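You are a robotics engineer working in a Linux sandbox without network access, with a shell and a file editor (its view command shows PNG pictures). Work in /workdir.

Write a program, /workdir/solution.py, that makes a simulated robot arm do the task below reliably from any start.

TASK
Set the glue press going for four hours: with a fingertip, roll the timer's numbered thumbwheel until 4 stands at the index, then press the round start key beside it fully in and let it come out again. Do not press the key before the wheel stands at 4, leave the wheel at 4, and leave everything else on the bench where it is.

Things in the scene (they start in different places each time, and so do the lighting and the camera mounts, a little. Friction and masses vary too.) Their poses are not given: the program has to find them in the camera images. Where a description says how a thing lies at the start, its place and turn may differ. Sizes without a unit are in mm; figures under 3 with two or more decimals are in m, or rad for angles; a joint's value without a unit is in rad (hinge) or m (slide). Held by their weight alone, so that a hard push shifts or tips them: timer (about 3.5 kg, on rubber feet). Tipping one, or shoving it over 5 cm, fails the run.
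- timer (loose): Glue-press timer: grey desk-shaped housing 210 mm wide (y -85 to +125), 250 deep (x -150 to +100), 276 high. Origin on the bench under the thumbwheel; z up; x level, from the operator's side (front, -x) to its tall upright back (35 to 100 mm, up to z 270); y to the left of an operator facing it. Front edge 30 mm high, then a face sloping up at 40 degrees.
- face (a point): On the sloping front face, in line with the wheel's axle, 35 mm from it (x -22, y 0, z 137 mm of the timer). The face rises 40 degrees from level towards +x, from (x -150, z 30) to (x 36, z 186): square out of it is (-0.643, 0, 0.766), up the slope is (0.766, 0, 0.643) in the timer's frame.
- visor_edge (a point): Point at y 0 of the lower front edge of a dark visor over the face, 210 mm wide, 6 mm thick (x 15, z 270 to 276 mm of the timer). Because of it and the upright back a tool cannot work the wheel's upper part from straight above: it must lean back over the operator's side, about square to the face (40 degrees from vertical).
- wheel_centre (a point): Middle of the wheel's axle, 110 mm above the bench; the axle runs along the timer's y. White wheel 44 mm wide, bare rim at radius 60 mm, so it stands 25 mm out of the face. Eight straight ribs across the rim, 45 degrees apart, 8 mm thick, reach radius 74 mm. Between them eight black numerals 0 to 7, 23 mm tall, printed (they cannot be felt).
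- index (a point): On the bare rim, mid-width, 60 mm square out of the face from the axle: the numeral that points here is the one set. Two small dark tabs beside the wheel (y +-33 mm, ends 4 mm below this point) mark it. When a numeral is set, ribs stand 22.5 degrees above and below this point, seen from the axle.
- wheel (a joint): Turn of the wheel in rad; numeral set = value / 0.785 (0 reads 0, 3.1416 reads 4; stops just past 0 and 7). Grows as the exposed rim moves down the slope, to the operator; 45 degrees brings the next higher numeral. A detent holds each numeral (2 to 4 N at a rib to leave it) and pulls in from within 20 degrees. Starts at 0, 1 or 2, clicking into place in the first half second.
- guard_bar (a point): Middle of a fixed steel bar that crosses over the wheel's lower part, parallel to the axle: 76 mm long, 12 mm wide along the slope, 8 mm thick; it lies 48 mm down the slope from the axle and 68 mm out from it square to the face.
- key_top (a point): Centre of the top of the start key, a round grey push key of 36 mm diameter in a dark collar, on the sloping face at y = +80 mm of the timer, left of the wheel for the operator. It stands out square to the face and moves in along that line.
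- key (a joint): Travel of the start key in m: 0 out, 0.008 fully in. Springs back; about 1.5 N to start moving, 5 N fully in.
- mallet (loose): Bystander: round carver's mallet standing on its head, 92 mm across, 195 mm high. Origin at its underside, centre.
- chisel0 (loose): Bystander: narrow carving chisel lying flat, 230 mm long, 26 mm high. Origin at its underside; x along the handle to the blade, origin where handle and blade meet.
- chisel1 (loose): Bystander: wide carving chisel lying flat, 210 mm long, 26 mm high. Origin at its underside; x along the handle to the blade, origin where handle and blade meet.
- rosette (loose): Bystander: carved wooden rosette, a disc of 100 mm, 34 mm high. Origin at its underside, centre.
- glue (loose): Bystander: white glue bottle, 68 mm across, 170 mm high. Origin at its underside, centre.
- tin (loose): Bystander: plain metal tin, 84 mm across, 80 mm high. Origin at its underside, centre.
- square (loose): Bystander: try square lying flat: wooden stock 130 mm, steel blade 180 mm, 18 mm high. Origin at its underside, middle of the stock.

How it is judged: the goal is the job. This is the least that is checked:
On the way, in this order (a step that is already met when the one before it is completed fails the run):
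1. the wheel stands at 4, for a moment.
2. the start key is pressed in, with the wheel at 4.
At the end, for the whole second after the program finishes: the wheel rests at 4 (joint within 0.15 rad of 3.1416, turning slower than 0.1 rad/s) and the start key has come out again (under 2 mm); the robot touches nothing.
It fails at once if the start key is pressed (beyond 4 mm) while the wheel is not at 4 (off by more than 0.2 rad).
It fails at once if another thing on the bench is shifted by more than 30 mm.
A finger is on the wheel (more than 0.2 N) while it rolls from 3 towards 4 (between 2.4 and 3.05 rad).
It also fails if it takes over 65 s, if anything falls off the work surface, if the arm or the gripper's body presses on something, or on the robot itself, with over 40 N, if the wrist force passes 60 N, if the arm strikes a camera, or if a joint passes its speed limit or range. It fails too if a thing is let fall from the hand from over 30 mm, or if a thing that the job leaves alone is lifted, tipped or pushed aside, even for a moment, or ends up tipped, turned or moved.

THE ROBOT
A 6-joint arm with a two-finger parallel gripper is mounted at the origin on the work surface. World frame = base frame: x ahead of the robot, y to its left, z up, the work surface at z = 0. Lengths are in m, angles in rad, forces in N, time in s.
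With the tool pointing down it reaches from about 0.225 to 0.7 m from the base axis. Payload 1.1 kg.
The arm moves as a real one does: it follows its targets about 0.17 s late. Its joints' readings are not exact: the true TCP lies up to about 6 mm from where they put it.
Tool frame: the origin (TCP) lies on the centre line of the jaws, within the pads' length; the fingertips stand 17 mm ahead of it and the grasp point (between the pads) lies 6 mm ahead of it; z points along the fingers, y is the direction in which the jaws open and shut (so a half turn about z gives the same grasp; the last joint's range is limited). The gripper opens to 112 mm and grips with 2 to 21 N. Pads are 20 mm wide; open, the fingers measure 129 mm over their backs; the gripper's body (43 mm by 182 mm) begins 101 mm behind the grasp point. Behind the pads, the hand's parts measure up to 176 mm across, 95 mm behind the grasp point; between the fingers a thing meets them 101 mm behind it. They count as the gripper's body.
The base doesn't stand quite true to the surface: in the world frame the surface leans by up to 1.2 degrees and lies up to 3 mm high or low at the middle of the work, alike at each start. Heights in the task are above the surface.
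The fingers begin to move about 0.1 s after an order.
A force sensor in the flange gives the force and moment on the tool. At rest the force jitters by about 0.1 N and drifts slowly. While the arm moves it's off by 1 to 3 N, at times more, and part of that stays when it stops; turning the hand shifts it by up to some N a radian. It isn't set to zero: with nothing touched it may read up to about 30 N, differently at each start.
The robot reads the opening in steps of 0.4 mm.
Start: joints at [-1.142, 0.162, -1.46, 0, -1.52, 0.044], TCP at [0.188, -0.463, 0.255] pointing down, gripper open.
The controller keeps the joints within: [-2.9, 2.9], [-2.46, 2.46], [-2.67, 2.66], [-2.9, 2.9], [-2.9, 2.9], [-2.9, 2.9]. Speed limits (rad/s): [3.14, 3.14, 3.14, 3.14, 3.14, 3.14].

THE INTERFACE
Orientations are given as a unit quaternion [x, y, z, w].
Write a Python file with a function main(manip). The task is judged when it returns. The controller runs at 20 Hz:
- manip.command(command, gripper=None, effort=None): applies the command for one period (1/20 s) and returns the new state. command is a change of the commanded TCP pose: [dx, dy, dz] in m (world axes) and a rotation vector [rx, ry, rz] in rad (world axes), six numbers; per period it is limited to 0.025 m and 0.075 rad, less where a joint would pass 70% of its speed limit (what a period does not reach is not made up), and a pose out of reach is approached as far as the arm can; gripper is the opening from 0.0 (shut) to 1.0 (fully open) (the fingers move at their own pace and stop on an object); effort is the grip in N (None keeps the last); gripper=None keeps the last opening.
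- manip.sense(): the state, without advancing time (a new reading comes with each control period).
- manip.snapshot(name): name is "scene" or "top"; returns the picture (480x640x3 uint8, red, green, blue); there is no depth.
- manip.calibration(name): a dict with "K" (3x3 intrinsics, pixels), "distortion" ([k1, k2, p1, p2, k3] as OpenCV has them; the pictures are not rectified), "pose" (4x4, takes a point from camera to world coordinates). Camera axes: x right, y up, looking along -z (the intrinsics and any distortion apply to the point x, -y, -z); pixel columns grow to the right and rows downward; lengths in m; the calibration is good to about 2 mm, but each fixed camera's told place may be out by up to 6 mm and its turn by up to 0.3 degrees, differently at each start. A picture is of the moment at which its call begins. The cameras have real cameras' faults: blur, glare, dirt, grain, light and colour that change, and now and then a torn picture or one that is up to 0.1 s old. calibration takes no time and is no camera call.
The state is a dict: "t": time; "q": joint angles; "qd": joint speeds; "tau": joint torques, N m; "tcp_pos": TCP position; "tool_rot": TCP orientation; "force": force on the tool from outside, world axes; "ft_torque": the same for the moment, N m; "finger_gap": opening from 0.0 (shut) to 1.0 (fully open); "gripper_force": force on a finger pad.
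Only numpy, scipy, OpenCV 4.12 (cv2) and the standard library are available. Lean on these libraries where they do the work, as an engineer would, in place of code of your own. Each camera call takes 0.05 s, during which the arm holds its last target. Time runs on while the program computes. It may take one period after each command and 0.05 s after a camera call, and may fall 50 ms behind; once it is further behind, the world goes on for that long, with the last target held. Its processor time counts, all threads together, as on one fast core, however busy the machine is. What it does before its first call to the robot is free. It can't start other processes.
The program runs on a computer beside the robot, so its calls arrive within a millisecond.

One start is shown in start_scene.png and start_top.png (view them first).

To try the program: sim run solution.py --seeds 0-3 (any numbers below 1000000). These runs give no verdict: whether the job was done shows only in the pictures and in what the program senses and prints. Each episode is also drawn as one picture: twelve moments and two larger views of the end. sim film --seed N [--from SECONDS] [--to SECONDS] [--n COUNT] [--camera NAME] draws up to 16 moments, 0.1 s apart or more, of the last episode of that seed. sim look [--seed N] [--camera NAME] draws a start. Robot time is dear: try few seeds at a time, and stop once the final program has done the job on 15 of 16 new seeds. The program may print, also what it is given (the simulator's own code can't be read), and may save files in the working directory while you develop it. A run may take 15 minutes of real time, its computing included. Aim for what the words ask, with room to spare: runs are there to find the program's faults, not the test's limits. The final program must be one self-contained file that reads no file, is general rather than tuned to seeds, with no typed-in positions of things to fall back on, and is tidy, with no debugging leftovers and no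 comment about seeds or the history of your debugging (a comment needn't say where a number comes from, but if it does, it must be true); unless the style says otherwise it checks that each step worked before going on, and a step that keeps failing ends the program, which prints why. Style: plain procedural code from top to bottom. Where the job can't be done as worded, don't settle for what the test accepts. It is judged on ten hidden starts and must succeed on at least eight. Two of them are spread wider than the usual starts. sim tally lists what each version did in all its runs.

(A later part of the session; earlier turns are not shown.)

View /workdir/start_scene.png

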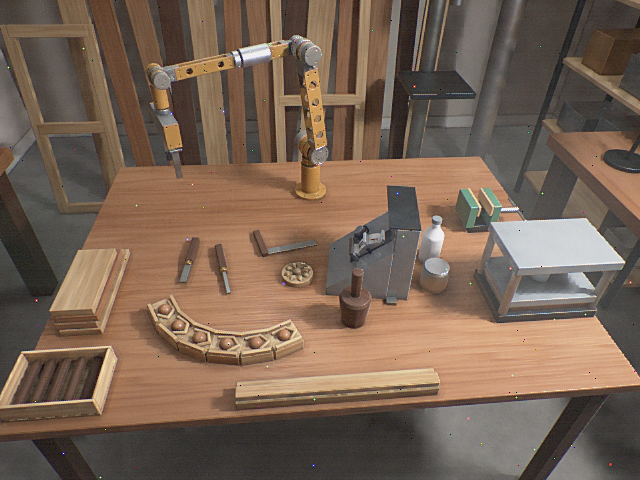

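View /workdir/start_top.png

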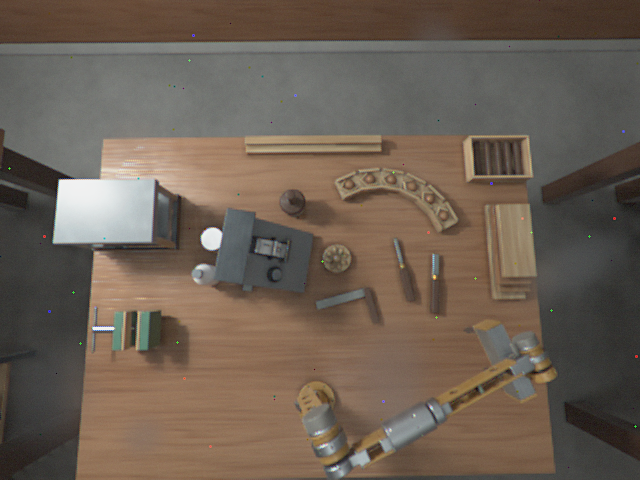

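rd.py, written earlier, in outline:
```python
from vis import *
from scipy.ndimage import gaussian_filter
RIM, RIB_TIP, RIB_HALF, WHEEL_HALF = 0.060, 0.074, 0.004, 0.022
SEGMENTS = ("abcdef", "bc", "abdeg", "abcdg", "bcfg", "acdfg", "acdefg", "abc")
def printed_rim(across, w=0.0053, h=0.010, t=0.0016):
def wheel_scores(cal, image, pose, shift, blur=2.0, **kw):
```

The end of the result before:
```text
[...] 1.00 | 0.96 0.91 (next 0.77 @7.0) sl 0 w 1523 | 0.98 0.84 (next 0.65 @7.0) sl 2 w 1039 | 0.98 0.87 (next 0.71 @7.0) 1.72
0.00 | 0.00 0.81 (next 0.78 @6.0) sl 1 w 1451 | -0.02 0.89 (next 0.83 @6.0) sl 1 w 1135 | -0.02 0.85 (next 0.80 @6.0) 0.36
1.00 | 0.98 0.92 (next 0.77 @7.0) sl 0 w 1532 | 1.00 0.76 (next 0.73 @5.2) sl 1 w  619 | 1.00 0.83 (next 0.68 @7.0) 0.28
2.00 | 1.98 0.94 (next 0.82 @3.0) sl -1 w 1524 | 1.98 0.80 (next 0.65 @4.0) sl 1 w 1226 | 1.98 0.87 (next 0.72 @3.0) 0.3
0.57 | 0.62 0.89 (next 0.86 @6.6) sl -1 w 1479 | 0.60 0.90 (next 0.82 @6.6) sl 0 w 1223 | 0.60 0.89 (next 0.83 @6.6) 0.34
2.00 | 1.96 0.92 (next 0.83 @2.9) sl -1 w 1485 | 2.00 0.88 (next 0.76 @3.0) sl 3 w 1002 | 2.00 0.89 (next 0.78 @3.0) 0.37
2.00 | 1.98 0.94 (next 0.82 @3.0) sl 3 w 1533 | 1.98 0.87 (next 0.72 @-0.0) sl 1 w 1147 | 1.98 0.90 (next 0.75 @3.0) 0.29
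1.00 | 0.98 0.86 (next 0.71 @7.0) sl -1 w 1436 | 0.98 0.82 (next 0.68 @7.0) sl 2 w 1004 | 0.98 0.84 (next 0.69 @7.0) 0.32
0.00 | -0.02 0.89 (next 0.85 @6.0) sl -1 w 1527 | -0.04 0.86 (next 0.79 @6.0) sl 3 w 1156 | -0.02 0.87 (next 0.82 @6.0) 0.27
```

```bash
cd /workdir; cat > t5.py <<'E'
from rd import *
import pickle,itertools
D=[]
for (f,p,sh) in pickle.load(open('fits.pkl','rb')):
    cal,ims,s=pickle.load(open(f,'rb'));D.append((cal,{n:np.median(ims[n][:7],0) for n in ims},p,sh))
def ev(**k):
    o=[]
    for n in CAMERAS:
        r=[]
        for cal,im,p,sh in D:
            turns,sc,w=wheel_scores(cal[n],im[n],p,sh[n],**k);sc=sc.max(0);b=sc.argmax();far=(np.abs(turns-turns[b])>20)&(turns<240)
            r.append((sc[b],sc[b]-sc[far].max()))
        o+=[*np.mean(r,0),np.min(r,0)[1]]
    print(k,np.round(o,3),flush=True)
for k in [{},dict(w=.0045),dict(w=.006),dict(w=.0067),dict(h=.009),dict(h=.011),dict(t=.0011),dict(blur=1.4),dict(blur=2.6)]: ev(**k)
E
OMP_NUM_THREADS=1 python3 t5.py
cat > exp1.py <<'E'
import pickle,time
LOG=[]
def step(manip,arm,pos,rot=None,tag=''):
    d=pos-arm['pos']; r=np.zeros(3) if rot is None else (rot*arm['rot'].inv()).as_rotvec()
    s=manip.command(np.r_[d,r],gripper=0.0)
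    arm['pos']=pos.copy()
    if rot is not None: arm['rot']=rot
    LOG.append((tag,pos.copy(),s)); return s
def move(manip,arm,pos,rot=None,speed=.2,tag='move'):
    p0,r0=arm['pos'],arm['rot']; rv=np.zeros(3) if rot is None else (rot*r0.inv()).as_rotvec()
    T=max(np.linalg.norm(pos-p0)/speed,np.linalg.norm(rv)/.6,.2);N=int(np.ceil(T*20))
    for i in range(1,N+1):
        u=.5-.5*np.cos(np.pi*i/N); step(manip,arm,p0+u*(pos-p0),Rotation.from_rotvec(u*rv)*r0,tag)
def hold(manip,arm,n,tag='hold'):
    return [step(manip,arm,arm['pos'],tag=tag) for _ in range(n)]
def main(manip):
    cals={n:manip.calibration(n) for n in CAMERAS}
    s=manip.sense(); arm=dict(pos=s['tcp_pos'].copy(),rot=Rotation.from_quat(s['tool_rot']))
    hold(manip,arm,8)
    shots=[]
    def look():
        im={n:np.median([manip.snapshot(n) for _ in range(5)],0).astype(np.float32) for n in CAMERAS}; shots.append({n:im[n].astype(np.uint8) for n in im}); return im
    im=look()
    pose,sh,ag=fit_timer(cals,im,search_timer(cals,im))
    R=Rotation.from_euler('ZYX',pose[3:]).as_matrix()@FACE_AXES; O=to_world(pose,AXLE)
    off=np.zeros(3)
    W=lambda *p:O+R@((np.array(p)+(0,0,17))/1000+off)
    F=lambda w:(R.T@(w-O)-off)*1000-(0,0,17)
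    rot=Rotation.from_matrix(R*(-1,1,-1))
    def touch(d,dist,tag,thr=2.5):
        f0=np.mean([x['force'] for x in hold(manip,arm,7)[-3:]],0); d=R@np.array(d,float)
        for i in range(int(dist/.5)):
            s=step(manip,arm,arm['pos']+d*.0005,tag=tag)
            if -(s['force']-f0)@d>thr: break
        c=F(s['tcp_pos']);print(tag,c.round(1),'cmd',F(arm['pos']).round(1),(R.T@(s['force']-f0)).round(1)); return c
    move(manip,arm,W(35,70,200),rot); s=hold(manip,arm,10)[-1]; print('err',(s['tcp_pos']-arm['pos'])*1000,np.degrees((Rotation.from_quat(s['tool_rot'])*rot.inv()).as_rotvec()),s['q'])
    look()
    move(manip,arm,W(35,70,50),speed=.12)
    c=touch((0,0,-1),30,'face'); off[2]+=(c[2]-35)/1000
    move(manip,arm,W(32,70,41));move(manip,arm,W(32,48,41),speed=.06)
    c=touch((0,-1,0),35,'side'); off[1]+=(c[1]-30.5)/1000
    move(manip,arm,W(32,80,40),speed=.06);move(manip,arm,W(22,80,40),speed=.06)
    c=touch((-1,0,0),30,'collar')
    move(manip,arm,W(22,80,40),speed=.06);move(manip,arm,W(22,80,95),speed=.1)
    for k in range(2):
        move(manip,arm,W(54,0,90),speed=.1);move(manip,arm,W(54,0,57),speed=.06);hold(manip,arm,5)
        for sc in np.arange(54,-11,-1.5):
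            step(manip,arm,W(sc,0,max(57,5+np.sqrt(3600-max(abs(sc)-10,0)**2))),tag='stroke')
        hold(manip,arm,5);move(manip,arm,W(-3,0,90),speed=.06)
        look()
        move(manip,arm,W(-20,0,200),speed=.15);hold(manip,arm,4);look()
    pickle.dump((cals,pose,sh,R,O,off,LOG,shots),open('data/e_%d.pkl'%int(time.time()*1000),'wb'))
E
cat vis.py exp1.py > run1.py; sim run run1.py --seeds 0
```

```text
{} [0.898 0.167 0.071 0.849 0.172 0.03 ]
{'w': 0.0045} [0.875 0.159 0.051 0.803 0.149 0.024]
{'w': 0.006} [0.896 0.164 0.086 0.857 0.173 0.033]
{'w': 0.0067} [0.877 0.13  0.006 0.837 0.155 0.039]
{'h': 0.009} [0.892 0.161 0.077 0.834 0.162 0.013]
{'h': 0.011} [0.893 0.168 0.07  0.846 0.177 0.063]
{'t': 0.0011} [0.887 0.167 0.047 0.846 0.174 0.031]
{'blur': 1.4} [0.835 0.161 0.074 0.839 0.181 0.046]
{'blur': 2.6} [0.926 0.168 0.08  0.828 0.153 0.009]
seed 0: ran (32.37 s, 0.42 s of it while the program computed)
  peaks (forces smoothed over 0.04 s; joint_speed as a share of its limit): {'wrist_N': 6.6, 'joint_speed': 0.28}
  printed:
    err [-1.49484587 -2.15751866  2.99612058] [-0.13749866  0.33958996 -0.12101442] [-0.35975899 -0.17859372 -1.79577198  0.70089125 -1.56676272  1.49807302]
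    face [35.1 70.7 33.4] cmd [35.  70.  26.5] [-0.6  0.5  4. ]
    side [32.3 29.7 44.7] cmd [32. 25. 41.] [0.3 2.5 0.4]
    collar [-0.2 81.  43.4] cmd [-5. 80. 40.] [2.5 0.5 0.9]
seed 0 drawn, picture: /workdir/pics/film_13_0.png
1 run
```

```bash
cd /workdir; cat > pl.py <<'E'
import pickle,glob,sys
from rd import *
cals,pose,sh,R,O,off,LOG,shots=pickle.load(open(sorted(glob.glob('data/e_*'))[-1],'rb'))
F=lambda w:(R.T@(w-O)-off)*1000-(0,0,17)
f0=LOG[5][2]['force']
for i,(tag,p,s) in enumerate(LOG):
    if s['t']>5 and s['t']<26 and (tag=='stroke' or i%3==0): print('%.2f'%s['t'],tag,F(p).round(1),F(s['tcp_pos']).round(1),(R.T@(s['force']-f0)).round(1))
for im in shots:
    o=[]
    for n in CAMERAS:
        t,sc,w=wheel_scores(cals[n],im[n].astype(float),pose,sh[n]);sc=sc.max(0);o+=[t[sc.argmax()]/45,sc.max()]
    print(np.round(o,2))
cv2.imwrite('z.png',np.vstack([np.hstack([im[n][60:380,160:480,::-1] for im in shots]) for n in CAMERAS]))
E
python3 pl.py
```

View /workdir/z.png

```text
5.22 move [ 35.   70.8 196.8] [ 35.2  71.5 205. ] [ 1.7 -5.7  5.8]
5.37 move [ 35.   70.8 182.8] [ 33.8  70.6 201. ] [ 1.1 -5.8  6.5]
5.52 move [ 35.   70.8 161.5] [ 35.   71.1 187.6] [ 1.8 -5.6  6.6]
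5.67 move [ 35.   70.8 135.7] [ 35.4  71.2 166.9] [ 2.9 -7.3  5.5]
5.82 move [ 35.   70.8 108.7] [ 35.5  71.2 141.8] [ 2.1 -5.9  5.5]
5.97 move [35.  70.8 84. ] [ 35.6  71.3 115.5] [ 2.9 -6.3  5.7]
6.12 move [35.  70.8 64.9] [36.1 71.9 90.7] [ 1.7 -5.8  4.7]
6.27 move [35.  70.8 53.8] [36.8 72.8 70.9] [ 1.3 -5.3  4.8]
6.42 hold [35.  70.8 51.6] [36.2 72.5 59.6] [ 1.5 -4.8  4.7]
6.57 hold [35.  70.8 51.6] [35.7 71.9 56.2] [ 1.4 -5.4  4.9]
6.72 hold [35.  70.8 51.6] [35.4 71.5 55.7] [ 2.2 -5.3  4.7]
6.87 face [35.  70.8 50.1] [35.2 71.4 55.4] [ 2.3 -4.9  4.3]
7.02 face [35.  70.8 48.6] [34.9 71.2 54.3] [ 1.7 -5.3  4.7]
7.17 face [35.  70.8 47.1] [34.9 71.3 52.8] [ 2.9 -5.6  5.2]
7.32 face [35.  70.8 45.6] [35.1 71.5 51.1] [ 1.5 -6.2  5. ]
7.47 face [35.  70.8 44.1] [35.2 71.6 49.6] [ 1.3 -6.6  4.9]
7.62 face [35.  70.8 42.6] [35.2 71.6 48. ] [ 2.4 -6.3  4.5]
7.77 face [35.  70.8 41.1] [35.2 71.6 46.5] [ 2.3 -6.3  4.2]
7.92 face [35.  70.8 39.6] [35.2 71.6 45. ] [ 2.8 -6.   4.3]
8.07 face [35.  70.8 38.1] [35.2 71.6 43.5] [ 2.4 -5.9  5. ]
8.22 face [35.  70.8 36.6] [35.2 71.6 42. ] [ 2.2 -5.5  5.4]
8.37 face [35.  70.8 35.1] [35.2 71.6 40.5] [ 1.5 -5.9  5.6]
8.52 face [35.  70.8 33.6] [35.2 71.6 39. ] [ 1.9 -5.8  5. ]
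8.67 face [35.  70.8 32.1] [35.2 71.6 37.5] [ 1.5 -5.4  5.1]
8.82 face [35.  70.8 30.6] [35.2 71.6 36. ] [ 2.  -5.3  4.3]
8.97 face [35.  70.8 29.1] [35.2 71.5 35.1] [ 2.1 -5.2  6.5]
9.12 move [34.6 70.8 30. ] [35.2 71.5 34.9] [ 1.6 -4.1 11.4]
9.27 move [32.  70.8 41. ] [34.7 71.4 35.1] [ 3.5 -5.6  5.6]
9.42 move [32. 64. 41.] [31.6 72.3 39.4] [ 1.4 -5.6  5. ]
9.57 move [32. 52. 41.] [31.3 65.4 43.2] [ 2.2 -5.3  5.2]
9.72 hold [32.  48.8 41. ] [31.6 54.7 44.7] [ 1.5 -5.6  4.5]
9.87 hold [32.  48.8 41. ] [31.6 50.3 45.1] [ 1.9 -5.7  4.8]
10.02 hold [32.  48.8 41. ] [31.8 49.6 45. ] [ 1.7 -5.1  5.9]
10.17 side [32.  47.3 41. ] [31.9 49.2 45. ] [ 2.3 -5.4  5.1]
10.32 side [32.  45.8 41. ] [32.1 48.1 44.8] [ 1.6 -5.9  5.5]
10.47 side [32.  44.3 41. ] [32.4 46.8 44.6] [ 2.7 -5.9  4.3]
10.62 side [32.  42.8 41. ] [32.4 45.3 44.6] [ 2.3 -5.6  5.1]
10.77 side [32.  41.3 41. ] [32.3 43.8 44.7] [ 2.4 -5.1  5.2]
10.92 side [32.  39.8 41. ] [32.2 42.2 44.8] [ 2.2 -5.7  4.5]
11.07 side [32.  38.3 41. ] [32.2 40.7 44.8] [ 1.8 -5.5  4.4]
11.22 side [32.  36.8 41. ] [32.2 39.2 44.8] [ 1.  -4.7  3.8]
11.37 side [32.  35.3 41. ] [32.2 37.7 44.8] [ 1.6 -4.6  5. ]
11.52 side [32.  33.8 41. ] [32.2 36.2 44.8] [ 1.9 -5.5  4.5]
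11.67 side [32.  32.3 41. ] [32.2 34.7 44.8] [ 1.8 -5.4  5.1]
11.82 side [32.  30.8 41. ] [32.2 33.2 44.8] [ 1.7 -6.1  4.4]
11.97 side [32.  29.3 41. ] [32.2 31.7 44.8] [ 2.  -6.1  4.1]
12.12 side [32.  27.8 41. ] [32.2 30.6 44.8] [ 2.  -5.8  4.8]
12.27 side [32.  26.3 41. ] [32.3 30.6 44.8] [ 1.4 -4.1  5.2]
12.42 move [32.  27.3 41. ] [32.5 30.4 44.5] [ 1.8 -0.   8.8]
12.57 move [32.  34.6 40.8] [32.5 30.4 44.6] [ 1.8 -1.1  7.6]
12.72 move [32.  46.3 40.6] [32.2 31.4 44.9] [ 1.8 -6.5  4.2]
12.87 move [32.  59.6 40.4] [31.7 43.8 45.2] [ 1.6 -5.6  5.2]
13.02 move [32.  71.3 40.2] [32.  58.  44.7] [ 0.9 -6.9  4.7]
13.17 move [32.  78.5 40. ] [32.4 70.2 44.1] [ 2.3 -4.7  5.4]
13.32 move [30.5 80.  40. ] [33.5 78.8 43. ] [ 1.9 -5.5  5.6]
13.47 move [22. 80. 40.] [30.6 81.  43. ] [ 2.2 -5.1  4.8]
13.62 hold [22. 80. 40.] [24.4 80.7 43.9] [ 1.5 -5.8  4.4]
13.77 hold [22. 80. 40.] [22.4 80.  44.8] [ 2.4 -6.3  4.4]
13.92 collar [21. 80. 40.] [22.3 80.2 44.7] [ 2.3 -5.6  4.8]
14.07 collar [19.5 80.  40. ] [21.4 80.6 44.2] [ 2.6 -5.4  4.6]
14.22 collar [18. 80. 40.] [19.9 80.8 43.9] [ 2.1 -5.5  5.1]
14.37 collar [16.5 80.  40. ] [18.4 80.8 43.8] [ 2.2 -5.5  4.9]
14.52 collar [15. 80. 40.] [16.8 80.8 43.8] [ 2.2 -5.6  5.1]
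14.67 collar [13.5 80.  40. ] [15.3 80.8 43.8] [ 2.2 -6.   4.6]
14.82 collar [12. 80. 40.] [13.8 80.8 43.8] [ 2.  -5.8  4.8]
14.97 collar [10.5 80.  40. ] [12.3 80.8 43.8] [ 2.2 -5.7  5. ]
15.12 collar [ 9. 80. 40.] [10.8 80.8 43.8] [ 2.2 -5.3  5.1]
15.27 collar [ 7.5 80.  40. ] [ 9.3 80.8 43.8] [ 2.1 -5.8  5.3]
15.42 collar [ 6. 80. 40.] [ 7.8 80.8 43.8] [ 1.6 -5.   5.1]
15.57 collar [ 4.5 80.  40. ] [ 6.3 80.8 43.8] [ 1.7 -6.2  4.9]
15.72 collar [ 3. 80. 40.] [ 4.8 80.8 43.8] [ 3.  -6.7  4.3]
15.87 collar [ 1.5 80.  40. ] [ 3.3 80.8 43.8] [ 2.6 -5.2  4.5]
16.02 collar [-0. 80. 40.] [ 1.8 80.8 43.8] [ 2.5 -5.4  4.6]
16.17 collar [-1.5 80.  40. ] [ 0.3 80.8 43.8] [ 2.2 -5.7  4.6]
16.32 collar [-3. 80. 40.] [ 0.1 81.  43.4] [ 3.  -5.3  5.7]
16.47 collar [-4.5 80.  40. ] [-0.1 81.  43.5] [ 4.3 -5.8  5.2]
16.62 move [-1.8 80.  40. ] [-0.3 81.  43.5] [ 6.8 -6.1  4.4]
16.77 move [10.8 80.  40. ] [-0.2 80.9 43.3] [ 4.9 -6.   7.2]
16.92 move [21.2 80.  40. ] [ 3.5 81.7 42.8] [ 1.  -6.6  4.3]
17.07 move [22.  80.  44.4] [16.5 82.7 42.3] [ 2.3 -5.4  4.6]
17.22 move [22.  80.  63.6] [20.8 82.2 48.6] [ 1.6 -5.8  4.2]
17.37 move [22.  80.  85.5] [22.2 81.5 66.2] [ 1.4 -6.3  4.5]
17.52 move [22. 80. 95.] [22.2 80.6 86.2] [ 2.  -5.2  3.5]
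17.67 move [24.1 74.6 94.7] [21.8 79.5 96.7] [ 1.7 -4.8  5.2]
17.82 move [30.  60.  93.8] [25.  74.2 99. ] [ 2.  -5.   4.9]
17.97 move [38.  40.  92.5] [30.4 60.8 98.3] [ 2.6 -5.6  4.9]
18.12 move [46.  20.  91.3] [37.8 42.  97.2] [ 2.1 -6.   3.9]
18.27 move [51.9  5.4 90.3] [45.4 22.8 95.9] [ 1.7 -6.2  4.2]
18.42 move [54. -0. 90.] [51.1  8.3 94.9] [ 2.1 -5.3  5.4]
18.57 move [54.  -0.  84.3] [53.4  2.3 93.8] [ 2.7 -5.5  5.1]
18.72 move [54.  -0.  71.2] [54.1 -0.1 88.6] [ 1.5 -5.   5.5]
18.87 move [54.   0.  59.6] [55.2 -0.7 77.1] [ 2.  -6.1  5.1]
19.02 hold [54.  0. 57.] [55.4  0.9 65.2] [ 1.2 -6.3  5.1]
19.17 hold [54.  0. 57.] [55.6  1.5 60.7] [ 2.5 -6.2  4.2]
19.27 stroke [54.  0. 57.] [55.3  1.3 60.4] [ 2.4 -5.3  4.4]
19.32 stroke [52.5 -0.  57. ] [55.3  1.3 60.3] [ 2.1 -5.3  4.3]
19.37 stroke [51.  0. 57.] [55.1  1.4 60.2] [ 1.7 -4.9  4.5]
19.42 stroke [49.5 -0.  57. ] [54.4  1.3 60.3] [ 2.4 -5.7  4.8]
19.47 stroke [48.  0. 57.] [53.2  1.2 60.3] [ 2.5 -5.5  4.9]
19.52 stroke [46.5 -0.  57. ] [51.9  1.2 60.4] [ 3.  -6.2  5.1]
19.57 stroke [45.  0. 57.] [50.3  1.1 60.5] [ 2.7 -6.4  5. ]
19.62 stroke [43.5  0.  57. ] [48.8  1.  60.5] [ 2.9 -6.1  4.7]
19.67 stroke [42.  0. 57.] [47.2  0.9 60.6] [ 2.7 -5.1  4.6]
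19.72 stroke [40.5  0.  57. ] [45.6  0.9 60.7] [ 2.2 -5.5  5.2]
19.77 stroke [39.   0.  57.5] [44.   0.8 60.7] [ 2.3 -5.9  4.8]
19.82 stroke [37.5  0.  58.3] [42.5  0.7 60.8] [ 1.8 -5.5  5.4]
19.87 stroke [36.  -0.  59.1] [40.9  0.6 61.1] [ 1.4 -5.5  4.7]
19.92 stroke [34.5 -0.  59.8] [39.4  0.5 61.6] [ 2.2 -6.3  5.3]
19.97 stroke [33.  -0.  60.4] [37.9  0.6 62.2] [ 2.4 -5.7  5.2]
20.02 stroke [31.5 -0.  61. ] [36.5  0.6 62.8] [ 2.4 -5.5  3.6]
20.07 stroke [30.  -0.  61.6] [36.1  0.6 63.1] [ 4.6 -6.5  2.3]
20.12 stroke [28.5  0.  62.1] [35.9  0.7 63.4] [ 4.5 -5.7  2.7]
20.17 stroke [27.   0.  62.5] [35.2  0.8 63.8] [ 5.7 -6.4  2.3]
20.22 stroke [25.5 -0.  63. ] [33.8  0.8 64.4] [ 4.9 -5.9  2.9]
20.27 stroke [24.  -0.  63.3] [32.1  0.8 65.1] [ 5.  -6.5  2.8]
20.32 stroke [22.5  0.  63.7] [30.2  0.8 65.8] [ 5.8 -6.7  3.7]
20.37 stroke [21.  0. 64.] [28.3  0.7 66.5] [ 4.8 -5.8  5.1]
20.42 stroke [19.5  0.  64.2] [26.4  0.7 67.1] [ 5.4 -6.5  4. ]
20.47 stroke [18.  -0.  64.5] [24.4  0.7 67.6] [ 5.2 -6.3  4.5]
20.52 stroke [16.5 -0.  64.6] [22.5  0.7 68.1] [ 5.  -5.4  5.3]
20.57 stroke [15.  -0.  64.8] [20.7  0.7 68.5] [ 5.1 -5.6  5.2]
20.62 stroke [13.5  0.  64.9] [18.8  0.7 68.9] [ 4.7 -6.1  5.2]
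20.67 stroke [12. -0. 65.] [17.   0.7 69.2] [ 4.6 -5.8  5.4]
20.72 stroke [10.5  0.  65. ] [14.8  0.7 69.5] [ 5.  -5.9  6.2]
20.77 stroke [ 9. -0. 65.] [12.   0.7 69.7] [ 3.7 -4.8  6.1]
20.82 stroke [ 7.5 -0.  65. ] [10.1  0.6 69.5] [ 3.1 -5.1  6.6]
20.87 stroke [ 6. -0. 65.] [ 8.8  0.5 69.1] [ 3.2 -5.6  5.6]
20.92 stroke [ 4.5 -0.  65. ] [ 7.4  0.5 69. ] [ 2.3 -4.8  5. ]
20.97 stroke [ 3. -0. 65.] [ 6.1  0.5 68.9] [ 2.8 -6.1  5.5]
21.02 stroke [ 1.5 -0.  65. ] [ 4.7  0.5 68.8] [ 3.3 -5.6  5.4]
21.07 stroke [ 0. -0. 65.] [ 3.4  0.6 68.7] [ 2.6 -6.1  5.7]
21.12 stroke [-1.5 -0.  65. ] [ 2.   0.7 68.6] [ 2.4 -5.7  4.6]
21.17 stroke [-3. -0. 65.] [ 0.6  1.  68.4] [ 2.9 -5.6  5.1]
21.22 stroke [-4.5 -0.  65. ] [-0.8  1.1 68.4] [ 2.9 -6.6  5.4]
21.27 stroke [-6. -0. 65.] [-2.   1.1 68.4] [ 2.6 -6.1  4.7]
21.32 stroke [-7.5 -0.  65. ] [-3.3  1.  68.4] [ 2.6 -4.6  3.8]
21.37 stroke [-9. -0. 65.] [-4.6  1.  68.5] [ 2.9 -5.6  5.3]
21.42 stroke [-10.5  -0.   65. ] [-6.   0.9 68.6] [ 3.  -6.1  4.4]
21.57 hold [-10.5  -0.   65. ] [-9.6  0.7 68.8] [ 1.8 -6.2  3.7]
21.72 move [-10.3   0.   65.8] [-11.2   0.1  69.6] [ 2.1 -6.1  4.5]
21.87 move [-7.4 -0.  75.3] [-11.5   1.1  70.1] [ 2.7 -6.2  5.5]
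22.02 move [-3.9 -0.  87.1] [-7.9  3.4 75.7] [ 2.3 -6.2  3.5]
22.67 move [-3.2 -0.  91.2] [-2.3  1.2 93.2] [ 1.2 -5.8  4.9]
22.82 move [ -5.8  -0.  108.2] [-2.5  1.7 95.9] [ 2.9 -5.5  3.3]
22.97 move [-10.6  -0.  139.3] [ -5.2   1.3 112.5] [ 1.  -5.1  5. ]
23.12 move [-15.8  -0.  172.5] [ -9.6   0.6 141.4] [ 2.5 -5.   4.1]
23.27 move [-19.3  -0.  195.2] [-1.460e+01  1.000e-01  1.729e+02] [ 1.3 -5.3  4.6]
23.42 hold [-20.  -0. 200.] [-19.4  -0.5 196.1] [ 3.  -5.7  5. ]
23.57 hold [-20.  -0. 200.] [-20.3   0.3 202.9] [ 1.4 -6.7  4.7]
24.22 move [-17.8  -0.  196.7] [-18.9   1.2 203.1] [ 2.3 -6.4  4.7]
24.37 move [-11.3  -0.  187.1] [-18.3  -0.9 202.4] [ 2.3 -6.2  5.6]
24.52 move [ -1.5  -0.  172.5] [-12.   -1.  193.1] [ 1.6 -5.8  5.9]
24.67 move [ 10.6  -0.  154.6] [ -2.   -0.2 177.8] [ 1.8 -4.6  4.6]
24.82 move [ 23.4  -0.  135.4] [ 10.1   0.3 159.7] [ 0.9 -5.6  4.6]
24.97 move [ 35.5  -0.  117.5] [ 23.6   0.7 141.6] [ 2.  -5.7  5.1]
25.12 move [ 45.3  -0.  102.9] [ 37.3   1.6 123.4] [ 1.5 -5.8  5. ]
25.27 move [51.8  0.  93.3] [ 46.5   1.7 108.5] [ 1.2 -6.2  5. ]
25.42 move [54. -0. 90.] [51.8  1.3 98.7] [ 2.8 -6.1  4.6]
25.57 move [54.  -0.  84.3] [53.8  0.8 94.3] [ 1.1 -6.2  5. ]
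25.72 move [54.  -0.  71.2] [53.5  0.  88.2] [ 2.9 -4.4  5.6]
25.87 move [54.   0.  59.6] [52.7 -0.4 76.8] [ 2.1 -5.9  5. ]
[1.98 0.91 1.98 0.83]
[1.98 0.9  1.98 0.83]
[2.98 0.88 2.98 0.86]
[2.98 0.89 2.98 0.86]
[3.98 0.84 3.98 0.75]
[3.98 0.88 3.98 0.77]
```

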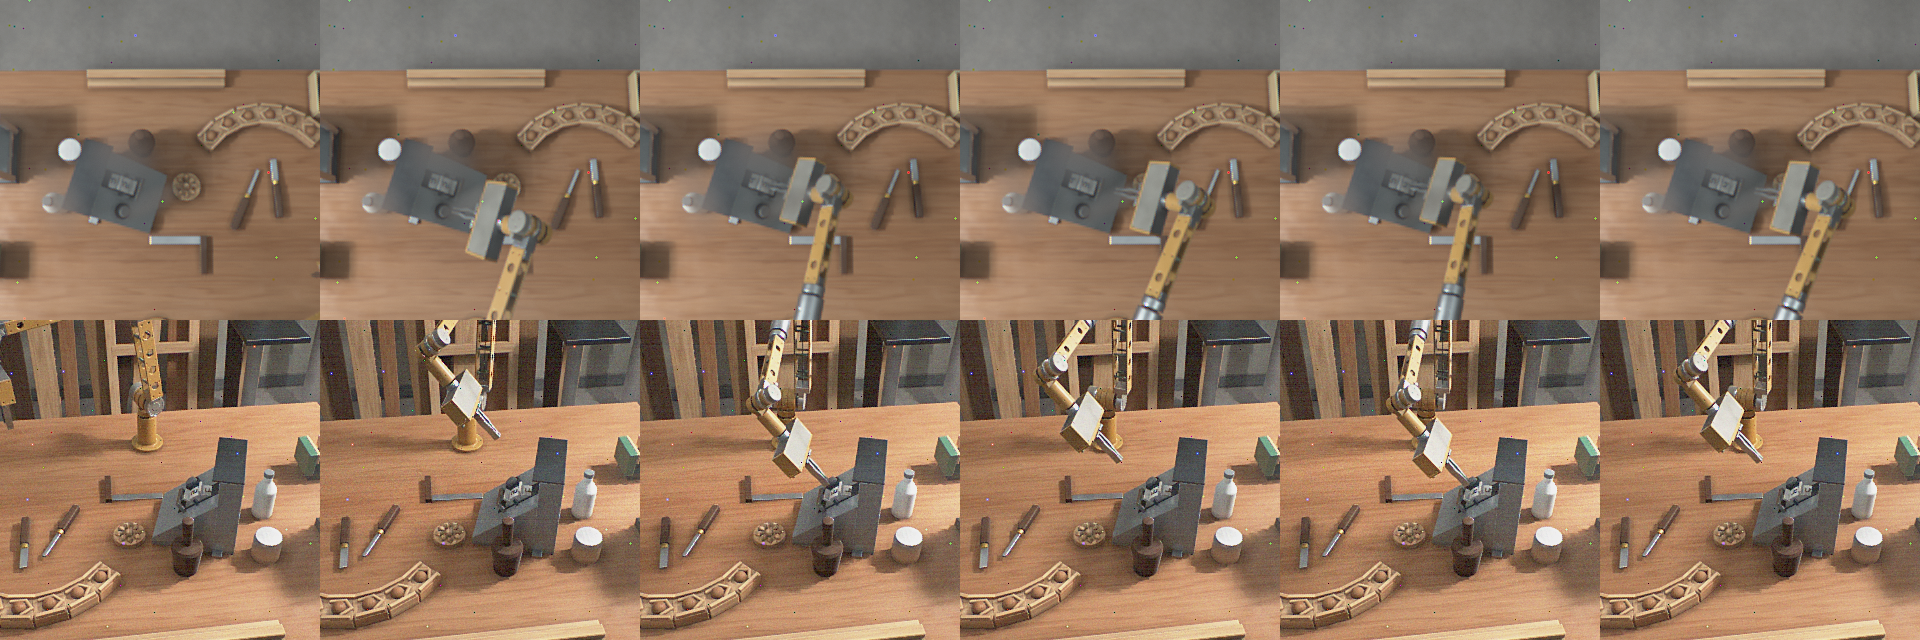

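```bash
cd /workdir; cat > solution.py <<'E'
"""Set the glue-press timer to 4 and press its start key.

The timer is found by fitting its housing to both cameras, and its place is then corrected by three
light touches. The shut fingertips push one rib of the thumbwheel at a time, and the numerals are
read after every stroke. The key is pressed only once the wheel has been seen to stand at 4.

Timer frame: as in the task. Face frame (s, y, n): origin on the wheel's axle, s up the slope,
y along the axle, n square out of the face. Lengths are in m.
"""
import cv2
import numpy as np
from scipy.ndimage import gaussian_filter, map_coordinates
from scipy.optimize import least_squares
from scipy.spatial.transform import Rotation

CAMERAS = ("top", "scene")
RATE = 20
GOAL = 4

# The timer's shape.
SLOPE = np.radians(40)
AXLE = np.array([0, 0, 0.110])
FACE_AXES = Rotation.from_euler("y", -SLOPE).as_matrix()
FACE_N = 0.035
SIDES = (-0.085, 0.125)
PROFILES = [np.array(corners) / 1000 for corners in (  # (x, z), anticlockwise
    [(-150, 0), (36, 0), (36, 186), (-150, 30)],       # desk
    [(35, 0), (100, 0), (100, 270), (35, 270)],        # upright back
    [(15, 270), (100, 270), (100, 276), (15, 276)])]   # visor
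RIM, WHEEL_HALF_WIDTH = 0.060, 0.022
RIB_TIP, RIB_HALF_THICKNESS = 0.074, 0.004
PITCH = 45  # degrees from one numeral to the next
SEGMENTS = ("abcdef", "bc", "abdeg", "abcdg", "bcfg", "acdfg", "acdefg", "abc")
KEY_S, KEY_Y, KEY_TOP_N, KEY_TRAVEL = -0.030, 0.080, 0.055, 0.008
COLLAR_RADIUS = 0.025

# The shut fingers, held square to the face with the jaws' direction along the axle.
TIP_AHEAD, TIP_HALF_S, TIP_HALF_Y = 0.017, 0.010, 0.0085
CLEAR_N = 0.090  # fingertips this far out pass over the ribs, the guard bar and the key
VIEWPOINTS = [(-0.030, 0.040, 0.110), (-0.060, 0.080, 0.170), (-0.110, 0.080, 0.220)]
TRAVEL_HEIGHT = 0.33
TOUCH_FORCE, PRESS_FORCE, MAX_FORCE = 3.0, 9.0, 25.0


# ---------------------------------------------------------------- finding the timer

def face_to_timer(points):
    return np.asarray(points) @ FACE_AXES.T + AXLE


def timer_rotation(pose):
    """A pose is the timer's x, y, z, yaw, pitch and roll in the world."""
    return Rotation.from_euler("ZYX", pose[3:6]).as_matrix()


def timer_to_world(pose, points):
    return points @ timer_rotation(pose).T + pose[:3]


def camera_on_timer(cal, pose):
    return (cal["pose"][:3, 3] - pose[:3]) @ timer_rotation(pose)


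def project(cal, points):
    """Pixels (column, row) of world points; tangential distortion is negligible here."""
    p = (points - cal["pose"][:3, 3]) @ cal["pose"][:3, :3]
    x, y = -p[..., 0] / p[..., 2], p[..., 1] / p[..., 2]
    k1, k2, _, _, k3 = cal["distortion"]
    r2 = x * x + y * y
    gain = 1 + r2 * (k1 + r2 * (k2 + r2 * k3))
    K = cal["K"]
    return np.stack([K[0, 0] * gain * x + K[0, 2], K[1, 1] * gain * y + K[1, 2]], -1)


def sample(image, pixels):
    return map_coordinates(image, [pixels[..., 1], pixels[..., 0]], order=1, mode="nearest")


def grid(*axes):
    return np.stack(np.meshgrid(*axes), -1).reshape(-1, len(axes))


def take_pictures(manip):
    """Per camera the mean of five pictures less each pixel's extremes, against grain and tearing."""
    images = {}
    for name in CAMERAS:
        shots = np.array([manip.snapshot(name) for _ in range(5)])
        images[name] = (shots.sum(0, dtype=np.float32) - shots.max(0) - shots.min(0)) / 3
    return images


def search_timer(cals, images):
    """Rough pose: a grey housing with a lighter wheel, amid the reddish wood of the bench."""
    housing = np.vstack([face_to_timer(grid((-0.15, -0.10, 0.02), (-0.07, 0.04, 0.11), FACE_N)),
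                         grid((0.027, 0.088), (-0.073, 0.02, 0.113), 0.276)])
    around = np.vstack([grid(-0.172, (-0.07, -0.02, 0.06, 0.11), 0.02),
                        face_to_timer(grid((-0.15, -0.09, -0.02), (-0.107, 0.147), FACE_N)),
                        grid((0.04, 0.08), (-0.107, 0.147), 0.276),
                        grid(0.122, (-0.06, 0.02, 0.10), 0.276)])
    wheel = face_to_timer(grid((-0.02, 0.01, 0.04), (-0.012, 0.012), RIM))
    maps = {}
    for name in CAMERAS:
        rgb = cv2.GaussianBlur(images[name], (0, 0), 1.5)
        wood = np.clip((rgb[..., 0] - rgb[..., 2]) / (rgb[..., 0] + 10) / 0.2, 0, 1)
        maps[name] = np.dstack([wood, np.log(rgb.mean(-1) + 10)])

    def wood_and_light(name, places, points):
        turned = (points[:, 0] + 1j * points[:, 1]) * np.exp(1j * places[:, 2:])
        world = np.stack([places[:, :1] + turned.real, places[:, 1:2] + turned.imag,
                          np.broadcast_to(points[:, 2], turned.shape)], -1)
        last = np.array(maps[name].shape[1::-1]) - 1
        px = np.clip(np.rint(project(cals[name], world)), 0, last).astype(int)
        return maps[name][px[..., 1], px[..., 0]].mean(1).T

    def score(places):
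        wood_on, light_on = wood_and_light("top", places, housing)
        wood_wheel, light_wheel = wood_and_light("top", places, wheel)
        return (wood_and_light("top", places, around)[0] - wood_on - 0.3 * wood_wheel
                + np.clip(light_wheel - light_on, -0.4, 0.4)
                - wood_and_light("scene", places, np.vstack([housing, wheel]))[0])

    places = grid(np.arange(0.15, 0.8, 0.025), np.arange(-0.5, 0.55, 0.025), np.radians(np.arange(0, 360, 15)))
    best = places[np.argsort(-score(places))[:12]]
    steps = np.linspace(-1, 1, 7)
    places = (best[:, None] + grid(0.018 * steps, 0.018 * steps, 0.16 * steps)).reshape(-1, 3)
    x, y, yaw = places[np.argmax(score(places))]
    return np.array([x, y, 0, yaw, 0, 0])


def housing_edges(eye):
    """Points on the housing's edges that can be seen from eye, and the edges' directions there."""
    outline = np.array([[(-150, 0), (-150, 30)], [(-150, 30), (35, 185)], [(35, 186), (35, 270)],
                        [(15, 276), (100, 276)], [(100, 270), (100, 0)]]) / 1000
    lines = [[(x, y, z) for x, z in ends] for y in SIDES for ends in outline]
    lines += [[(x, y, z) for y in SIDES] for x, z in [(-0.150, 0.030), (0.015, 0.276), (0.100, 0.276)]]
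    points, directions = [], []
    for a, b in np.array(lines):
        length = np.linalg.norm(b - a)
        for distance in np.arange(0.009, length - 0.008, 0.006):
            points.append(a + (b - a) * distance / length)
            directions.append((b - a) / length)
    points, directions = np.array(points), np.array(directions)
    rays = (eye - points) / np.linalg.norm(eye - points, axis=1, keepdims=True)
    x, y, z = np.moveaxis(points[:, None] + rays[:, None] * np.arange(0.003, 0.35, 0.004)[:, None], -1, 0)
    hidden = np.zeros(len(points), bool)
    for profile in PROFILES:
        inside = (y > SIDES[0]) & (y < SIDES[1])
        for a, b in zip(profile, np.roll(profile, -1, 0)):
            inside &= (b[0] - a[0]) * (z - a[1]) > (b[1] - a[1]) * (x - a[0])
        hidden |= inside.any(1)
    return points[~hidden], directions[~hidden]


def fit_timer(cals, images, pose):
    """Fit the housing's edges to both pictures, allowing each a small shift for its mount's error.

    Returns the pose, the shifts in pixels and the share of edge points that were matched.
    """
    edges = {name: housing_edges(camera_on_timer(cals[name], pose)) for name in CAMERAS}
    channels = {name: cv2.split(cv2.GaussianBlur(np.log(images[name] + 20), (0, 0), 0.7)) for name in CAMERAS}
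    matches = {}

    def pixels(p, name, points):
        return project(cals[name], timer_to_world(p, points)) + p[6:].reshape(2, 2)[CAMERAS.index(name)]

    def misses(p):
        return np.concatenate([((pixels(p, name, points) - seen) * normals).sum(1)
                               for name, (points, normals, seen) in matches.items()])

    def residuals(p, scale):
        miss = misses(p)
        robust = np.sign(miss) * scale * np.sqrt(np.log1p((miss / scale) ** 2))
        return np.r_[robust / 1.5, p[2] / 0.005, p[4:6] / 0.012, p[6:] / 1.5]

    params = np.r_[pose, np.zeros(4)]
    for reach in (6, 4, 2.5, 2):
        offsets = np.arange(-reach - 0.5, reach + 0.6, 0.25)
        for name, (points, directions) in edges.items():
            px = pixels(params, name, points)
            tangents = pixels(params, name, points + 0.001 * directions) - px
            normals = tangents[:, ::-1] * (1, -1) / np.linalg.norm(tangents, axis=1, keepdims=True)
            across = px[:, None] + normals[:, None] * offsets[:, None]
            colours = np.stack([sample(channel, across) for channel in channels[name]], -1)
            contrast = np.linalg.norm(colours[:, 4:] - colours[:, :-4], axis=-1)
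            peak = contrast.argmax(1)
            good = (contrast.max(1) > 0.05) & (peak > 0) & (peak < contrast.shape[1] - 1)
            matches[name] = points[good], normals[good], (px + normals * offsets[peak + 2, None])[good]
        params = least_squares(residuals, params, args=(reach / 4,), max_nfev=15,
                               x_scale=[0.003] * 3 + [0.02] * 3 + [1] * 4).x
    matched = (np.abs(misses(params)) < 1).sum() / sum(len(points) for points, _ in edges.values())
    return params[:6], dict(zip(CAMERAS, params[6:].reshape(2, 2))), matched


def find_timer(manip, cals):
    for _ in range(3):
        images = take_pictures(manip)
        pose, shifts, matched = fit_timer(cals, images, search_timer(cals, images))
        if matched > 0.55:
            return pose, shifts
    raise RuntimeError(f"the timer was not found: only {matched:.0%} of its edges match the pictures")


# ---------------------------------------------------------------- reading the wheel

TURNS = np.arange(-15, 7 * PITCH + 15)  # degrees of the wheel's turn that are tried
RIM_ANGLES = np.arange(-24, 53)         # exposed rim, degrees up from the index
RIM_ACROSS = np.arange(-15, 16) / 1000  # its printed middle strip


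def printed_rim():
    """The seven-segment numerals on the unrolled rim, blurred as the cameras see them; a row per degree."""
    w, h, half_stroke = 0.0057, 0.0103, 0.0016
    bars = dict(a=(h, h, -w, w), b=(0, h, -w, -w), c=(-h, 0, -w, -w), d=(-h, -h, -w, w),
                e=(-h, 0, w, w), f=(0, h, w, w), g=(0, 0, -w, w))

    def cover(values, low, high):
        return np.clip(0.5 + (half_stroke - np.maximum(low - values, values - high)) / 0.001, 0, 1)

    ink = np.zeros((360, len(RIM_ACROSS)))
    for numeral, names in enumerate(SEGMENTS):
        up = RIM * np.radians((np.arange(360) - PITCH * numeral + 180) % 360 - 180)
        for bottom, top, right, left in (bars[name] for name in names):
            ink = np.maximum(ink, np.outer(cover(up, bottom, top), cover(RIM_ACROSS, right, left)))
    return gaussian_filter(ink, (2.5, 2.1), mode=("wrap", "constant"))


def wheel_view(cal, pose, shift):
    """What one camera should see of the rim at each turn: pixels, their weights, and templates."""
    degrees, y = np.meshgrid(RIM_ANGLES, RIM_ACROSS, indexing="ij")
    outward = np.stack([np.sin(np.radians(degrees)), 0 * y, np.cos(np.radians(degrees))], -1)
    rim = RIM * outward + y[..., None] * (0, 1, 0)
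    ray = camera_on_timer(cal, pose) - AXLE
    ray /= np.linalg.norm(ray)
    facing = np.clip(outward @ (ray @ FACE_AXES), 0, 1)

    at_visor = face_to_timer(rim) + ray * (0.273 - face_to_timer(rim)[..., 2:]) / ray[2]
    under_visor = (at_visor[..., 0] > 0.010) & (np.abs(at_visor[..., 1] - np.mean(SIDES)) < 0.110)

    # A point is hidden by a rib that stands at any of the angles which its line of sight sweeps.
    sight = rim[..., None, :] + (ray @ FACE_AXES) * np.arange(0, 0.05, 0.002)[:, None]
    among_ribs = (np.hypot(sight[..., 0], sight[..., 2]) < RIB_TIP) & (np.abs(sight[..., 1]) < WHEEL_HALF_WIDTH)
    swept = np.where(among_ribs, np.degrees(np.arctan2(sight[..., 0], sight[..., 2])), degrees[..., None])
    phases = np.arange(PITCH)[:, None, None] - PITCH / 2
    between_ribs = (swept.min(-1) - 4 + phases) // PITCH == (swept.max(-1) + 4 + phases) // PITCH

    weights = (facing * ~under_visor * between_ribs).astype(np.float32)[TURNS % PITCH]
    templates = -printed_rim().astype(np.float32)[(RIM_ANGLES + TURNS[:, None]) % 360]
    row_weights = weights.sum(-1, keepdims=True) + 1e-6
    templates -= (weights * templates).sum(-1, keepdims=True) / row_weights
    templates *= weights / np.sqrt((weights * templates ** 2).sum((1, 2), keepdims=True) + 1e-6)
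    pixels = np.array([project(cal, timer_to_world(pose, face_to_timer(rim + (0, slide, 0)))) + shift
                       for slide in np.arange(-3, 4) / 1000])
    return pixels, weights, templates


def wheel_evidence(views, images):
    """Log-likelihood of each turn, from correlations in which every row of the rim has its own brightness."""
    evidence = 0
    for name, (pixels, weights, templates) in views.items():
        seen = np.log(sample(images[name].mean(-1), pixels) + 10)
        seen -= seen.mean(-1, keepdims=True)
        row_sums = np.einsum("tay,say->sta", weights, seen)
        spread = np.einsum("tay,say->st", weights, seen ** 2) - (row_sums ** 2 / (weights.sum(-1) + 1e-6)).sum(-1)
        correlation = np.einsum("tay,say->st", templates, seen) / np.sqrt(np.maximum(spread, 1e-6))
        correlation = np.clip(correlation.max(0), 0, 0.98)
        evidence = evidence - weights.sum((1, 2)).mean() / 1500 * np.log(1 - correlation ** 2)
    return evidence


def read_wheel(manip, arm, views, lowest, highest):
    """The wheel's setting in numerals, with its fraction. An unexpected one needs stronger evidence."""
    settings = TURNS / PITCH
    trust = np.where((settings >= lowest) & (settings <= highest), 1, 0.75)
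    for viewpoint in VIEWPOINTS:
        move_tip(manip, arm, viewpoint, 0.12)
        settle(manip, arm, 4)
        evidence = trust * wheel_evidence(views, take_pictures(manip))
        best = evidence.argmax()
        rival = evidence[np.abs(settings - settings[best]) > 0.45].max()
        print(f"wheel reads {settings[best]:.2f} (evidence {evidence[best]:.2f} against {rival:.2f})")
        if evidence[best] > max(0.6, 1.1 * rival):
            return settings[best]
    raise RuntimeError("the wheel's numerals cannot be read")


# ---------------------------------------------------------------- moving
# arm is a dict: the last target (pos, rot), the last state, the force at rest, and the face frame
# in the arm's own coordinates (origin, axes).

def tcp_for(arm, tip):
    return arm["origin"] + arm["axes"] @ (np.asarray(tip) + (0, 0, TIP_AHEAD))


def tip_of(arm, tcp):
    return (tcp - arm["origin"]) @ arm["axes"] - (0, 0, TIP_AHEAD)


def step(manip, arm, pos, rot=None):
    """Command one period towards a TCP pose, with the fingers shut."""
    rot = arm["rot"] if rot is None else rot
    state = manip.command(np.r_[pos - arm["pos"], (rot * arm["rot"].inv()).as_rotvec()], gripper=0.0)
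    arm.update(pos=pos, rot=rot, state=state)
    if np.linalg.norm(state["force"] - arm["rest_force"]) > MAX_FORCE:
        manip.command(np.r_[state["tcp_pos"] - pos, 0, 0, 0])
        raise RuntimeError("the hand ran into something")


def hold(manip, arm, periods):
    """Keep the target; returns the mean force over the last three periods."""
    forces = []
    for _ in range(periods):
        step(manip, arm, arm["pos"])
        forces.append(arm["state"]["force"])
    return np.mean(forces[-3:], 0)


def settle(manip, arm, periods=8):
    """Come to rest, touching nothing, and take the force's zero."""
    arm["rest_force"] = hold(manip, arm, periods)


def move(manip, arm, pos, speed, rot=None):
    """Straight move with a smooth start and stop, at the given mean speed."""
    start, start_rot = arm["pos"], arm["rot"]
    turn = np.zeros(3) if rot is None else (rot * start_rot.inv()).as_rotvec()
    duration = max(np.linalg.norm(pos - start) / speed, np.linalg.norm(turn) / 0.6, 0.2)
    for phase in np.linspace(0, np.pi, int(np.ceil(duration * RATE)) + 1)[1:]:
        share = (1 - np.cos(phase)) / 2
        step(manip, arm, start + share * (pos - start), Rotation.from_rotvec(share * turn) * start_rot)


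def move_tip(manip, arm, tip, speed):
    move(manip, arm, tcp_for(arm, tip), speed)


def arrive(manip, arm, tip, speed, rot=None):
    """Move through free space, then take out what separates the measured pose from the target."""
    rot = arm["rot"] if rot is None else rot
    for _ in range(3):
        move(manip, arm, tcp_for(arm, tip), speed, rot)
        settle(manip, arm)
        arm.update(pos=arm["state"]["tcp_pos"].copy(), rot=Rotation.from_quat(arm["state"]["tool_rot"]))
        if np.linalg.norm(tcp_for(arm, tip) - arm["pos"]) < 0.002 and (rot * arm["rot"].inv()).magnitude() < 0.02:
            return
    raise RuntimeError("the arm does not reach its place at the timer")


def push_until(manip, arm, direction, distance, force):
    """Creep along a direction of the face frame until a force resists; returns where the tip stopped."""
    direction = arm["axes"] @ direction
    for _ in range(int(distance / 0.0005)):
        step(manip, arm, arm["pos"] + 0.0005 * direction)
        if (arm["rest_force"] - arm["state"]["force"]) @ direction > force:
            # A real contact lasts, and holds the arm short of its target.
            resistance = (arm["rest_force"] - hold(manip, arm, 5)) @ direction
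            if resistance > force and (arm["pos"] - arm["state"]["tcp_pos"]) @ direction > 0.001:
                return tip_of(arm, arm["state"]["tcp_pos"])
    return None


# ---------------------------------------------------------------- the job

def approach_timer(manip, arm):
    """Travel above the things on the bench, and lean the hand square to the face."""
    tip = (0.030, KEY_Y, 0.150)
    above = tcp_for(arm, (0.030, KEY_Y, 0.250))
    square_to_face = Rotation.from_matrix(arm["axes"] * (-1, 1, -1))
    move(manip, arm, np.r_[arm["pos"][:2], TRAVEL_HEIGHT], 0.2)
    move(manip, arm, np.r_[above[:2], max(above[2], TRAVEL_HEIGHT)], 0.22, square_to_face)
    arrive(manip, arm, tip, 0.15)


def feel_timer(manip, arm):
    """Correct the face frame by touching the face (n), the key's fixed collar (s) and the wheel's side (y)."""
    margin = 0.016
    beside = np.array([0.030, KEY_Y, FACE_N + 0.005])
    for what, axis, expected in (("face", 2, FACE_N),
                                 ("key's collar", 0, KEY_S + COLLAR_RADIUS + TIP_HALF_S),
                                 ("wheel's side", 1, WHEEL_HALF_WIDTH + TIP_HALF_Y)):
        start = beside.copy()
        start[axis] = expected + margin
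        arrive(manip, arm, start, 0.08)
        tip = push_until(manip, arm, -np.eye(3)[axis], 2 * margin + 0.006, TOUCH_FORCE)
        if tip is None:
            raise RuntimeError(f"the {what} was not felt where the cameras put it")
        print(f"{what} felt {1000 * (tip[axis] - expected):+.1f} mm from where it was seen")
        arm["origin"] = arm["origin"] + arm["axes"][:, axis] * (tip[axis] - expected)
        start = beside.copy()
        start[axis] = expected + 0.010 if axis == 1 else beside[axis]
        move_tip(manip, arm, start, 0.06)
    move_tip(manip, arm, (start[0], start[1], CLEAR_N), 0.1)


def roll_wheel(manip, arm, setting, numeral):
    """Push one rib down the slope, skimming over the rim, until the next numeral is at the index."""
    def skim(s):
        nearest = np.clip(abs(s) - TIP_HALF_S, 0, 0.035)
        return s, 0, np.sqrt(RIM ** 2 - nearest ** 2) + 0.0045

    rib = np.radians((numeral - setting - 0.5) * PITCH)
    first = RIB_TIP * np.sin(rib) + RIB_HALF_THICKNESS + TIP_HALF_S + 0.008
    last = -0.010  # leaves the rib about 2 degrees short of its detent
    arrive(manip, arm, (first, 0, CLEAR_N), 0.12)
    move_tip(manip, arm, skim(first), 0.06)
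    for s in np.linspace(first, last, int((first - last) / 0.035 * RATE)):
        step(manip, arm, tcp_for(arm, skim(s)))
    hold(manip, arm, 4)
    move_tip(manip, arm, (last + 0.003, 0, CLEAR_N), 0.08)


def set_wheel(manip, arm, views):
    setting = read_wheel(manip, arm, views, -0.4, 2.7)
    misses = 0
    while abs(setting - GOAL) > 0.15:
        if setting > GOAL:
            raise RuntimeError(f"the wheel stands past {GOAL}, so the key is left alone")
        numeral = int(np.floor(setting + 0.15)) + 1
        roll_wheel(manip, arm, setting, numeral)
        setting = read_wheel(manip, arm, views, setting - 0.3, numeral + 0.3)
        misses += setting < numeral - 0.15
        if misses >= 3:
            raise RuntimeError("the wheel does not follow the finger")


def press_key(manip, arm):
    """Press the key to its stop, which must lie its full travel deep, and withdraw."""
    for _ in range(2):
        arrive(manip, arm, (KEY_S, KEY_Y, KEY_TOP_N + 0.008), 0.08)
        tip = push_until(manip, arm, (0, 0, -1), 0.028, PRESS_FORCE)
        move_tip(manip, arm, (KEY_S, KEY_Y, KEY_TOP_N + 0.008), 0.025)
        if tip is not None:
            print(f"key pressed {1000 * (KEY_TOP_N - tip[2]):.1f} mm")
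            if KEY_TOP_N - tip[2] > KEY_TRAVEL - 0.002:
                return
    raise RuntimeError("the key does not go fully in")


def main(manip):
    state = manip.sense()
    arm = dict(pos=state["tcp_pos"].copy(), rot=Rotation.from_quat(state["tool_rot"]),
               state=state, rest_force=state["force"])
    cals = {name: manip.calibration(name) for name in CAMERAS}
    try:
        pose, shifts = find_timer(manip, cals)
        print(f"timer at ({pose[0]:.3f}, {pose[1]:.3f}), turned {np.degrees(pose[3]):.0f} degrees")
        views = {name: wheel_view(cals[name], pose, shifts[name]) for name in CAMERAS}
        arm.update(origin=timer_to_world(pose, AXLE), axes=timer_rotation(pose) @ FACE_AXES)
        approach_timer(manip, arm)
        feel_timer(manip, arm)
        set_wheel(manip, arm, views)
        press_key(manip, arm)
        if abs(read_wheel(manip, arm, views, GOAL - 0.3, GOAL + 0.3) - GOAL) > 0.15:
            raise RuntimeError(f"the wheel has left {GOAL}")
        print(f"done: the wheel stands at {GOAL} and the key has been pressed")
    except RuntimeError as reason:
        print("stopped:", reason)
E
cat > wrap.py <<'E'

import pickle,time
_main=main; _LOG=[]; _IM=[]; _A={}
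_step=step; _tp=take_pictures; _wv=wheel_view
def step(manip,arm,pos,rot=None):
    _step(manip,arm,pos,rot)
    import sys
    f=sys._getframe(1);n=[]
    while f and len(n)<5: n.append(f.f_code.co_name); f=f.f_back
    _LOG.append((n,tip_of(arm,pos),tip_of(arm,arm['state']['tcp_pos']),(arm['state']['force']-arm['rest_force'])@arm['axes'],arm['state']))
def take_pictures(manip):
    im=_tp(manip); _IM.append(im); return im
def wheel_view(cal,pose,shift):
    _A.setdefault('v',[]).append((cal,pose,shift)); return _wv(cal,pose,shift)
def main(manip):
    _main(manip)
    print('q range',np.round(np.min([l[4]['q'] for l in _LOG],0),2),np.round(np.max([l[4]['q'] for l in _LOG],0),2))
    pickle.dump((_LOG,[{n:v.astype(np.float16) for n,v in im.items()} for im in _IM],_A),open('data/r_%d.pkl'%int(time.time()*1000),'wb'))
E
cat > probe.py <<'E'

_pk=press_key
def press_key(manip,arm):
    def go(p,d,dist,name,f=3):
        move_tip(manip,arm,(p[0],p[1],CLEAR_N),.1); arrive(manip,arm,p,.08)
        print(name,np.round(1000*push_until(manip,arm,np.array(d),dist,f),1)); move_tip(manip,arm,p,.06); move_tip(manip,arm,(p[0],p[1],CLEAR_N),.1)
    go((-.082,.08,.04),(1,0,0),.03,'collar from below')
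    go((-.03+.031,.08,.06),(0,0,-1),.03,'collar top')
    go((-.03,.125,.04),(0,-1,0),.03,'collar from +y')
    _pk(manip,arm)
E
cat solution.py probe.py wrap.py > run1.py; sim run run1.py --seeds 0
```

```text
seed 0: ran (50.7 s, 0.6 s of it while the program computed)
  peaks (forces smoothed over 0.04 s; joint_speed as a share of its limit): {'wrist_N': 12.67, 'joint_speed': 0.33}
  printed:
    timer at (0.505, 0.131), turned 72 degrees
    face felt -1.9 mm from where it was seen
    key's collar felt -5.5 mm from where it was seen
    wheel's side felt -0.6 mm from where it was seen
    wheel reads 1.98 (evidence 2.56 against 1.22)
    wheel reads 2.98 (evidence 2.50 against 1.67)
    wheel reads 3.98 (evidence 2.15 against 1.29)
    collar from below [-64.8  79.5  40.6]
    collar top [ 0.5 79.7 46.9]
    collar from +y [-30.5 114.4  39.8]
    key pressed 4.1 mm
    key pressed 4.1 mm
    stopped: the key does not go fully in
    q range [-1.14 -0.23 -2.2   0.   -1.89  0.04] [-0.07  0.16 -1.28  0.79 -1.14  1.51]
seed 0 drawn, picture: /workdir/pics/film_14_0.png
1 run
```

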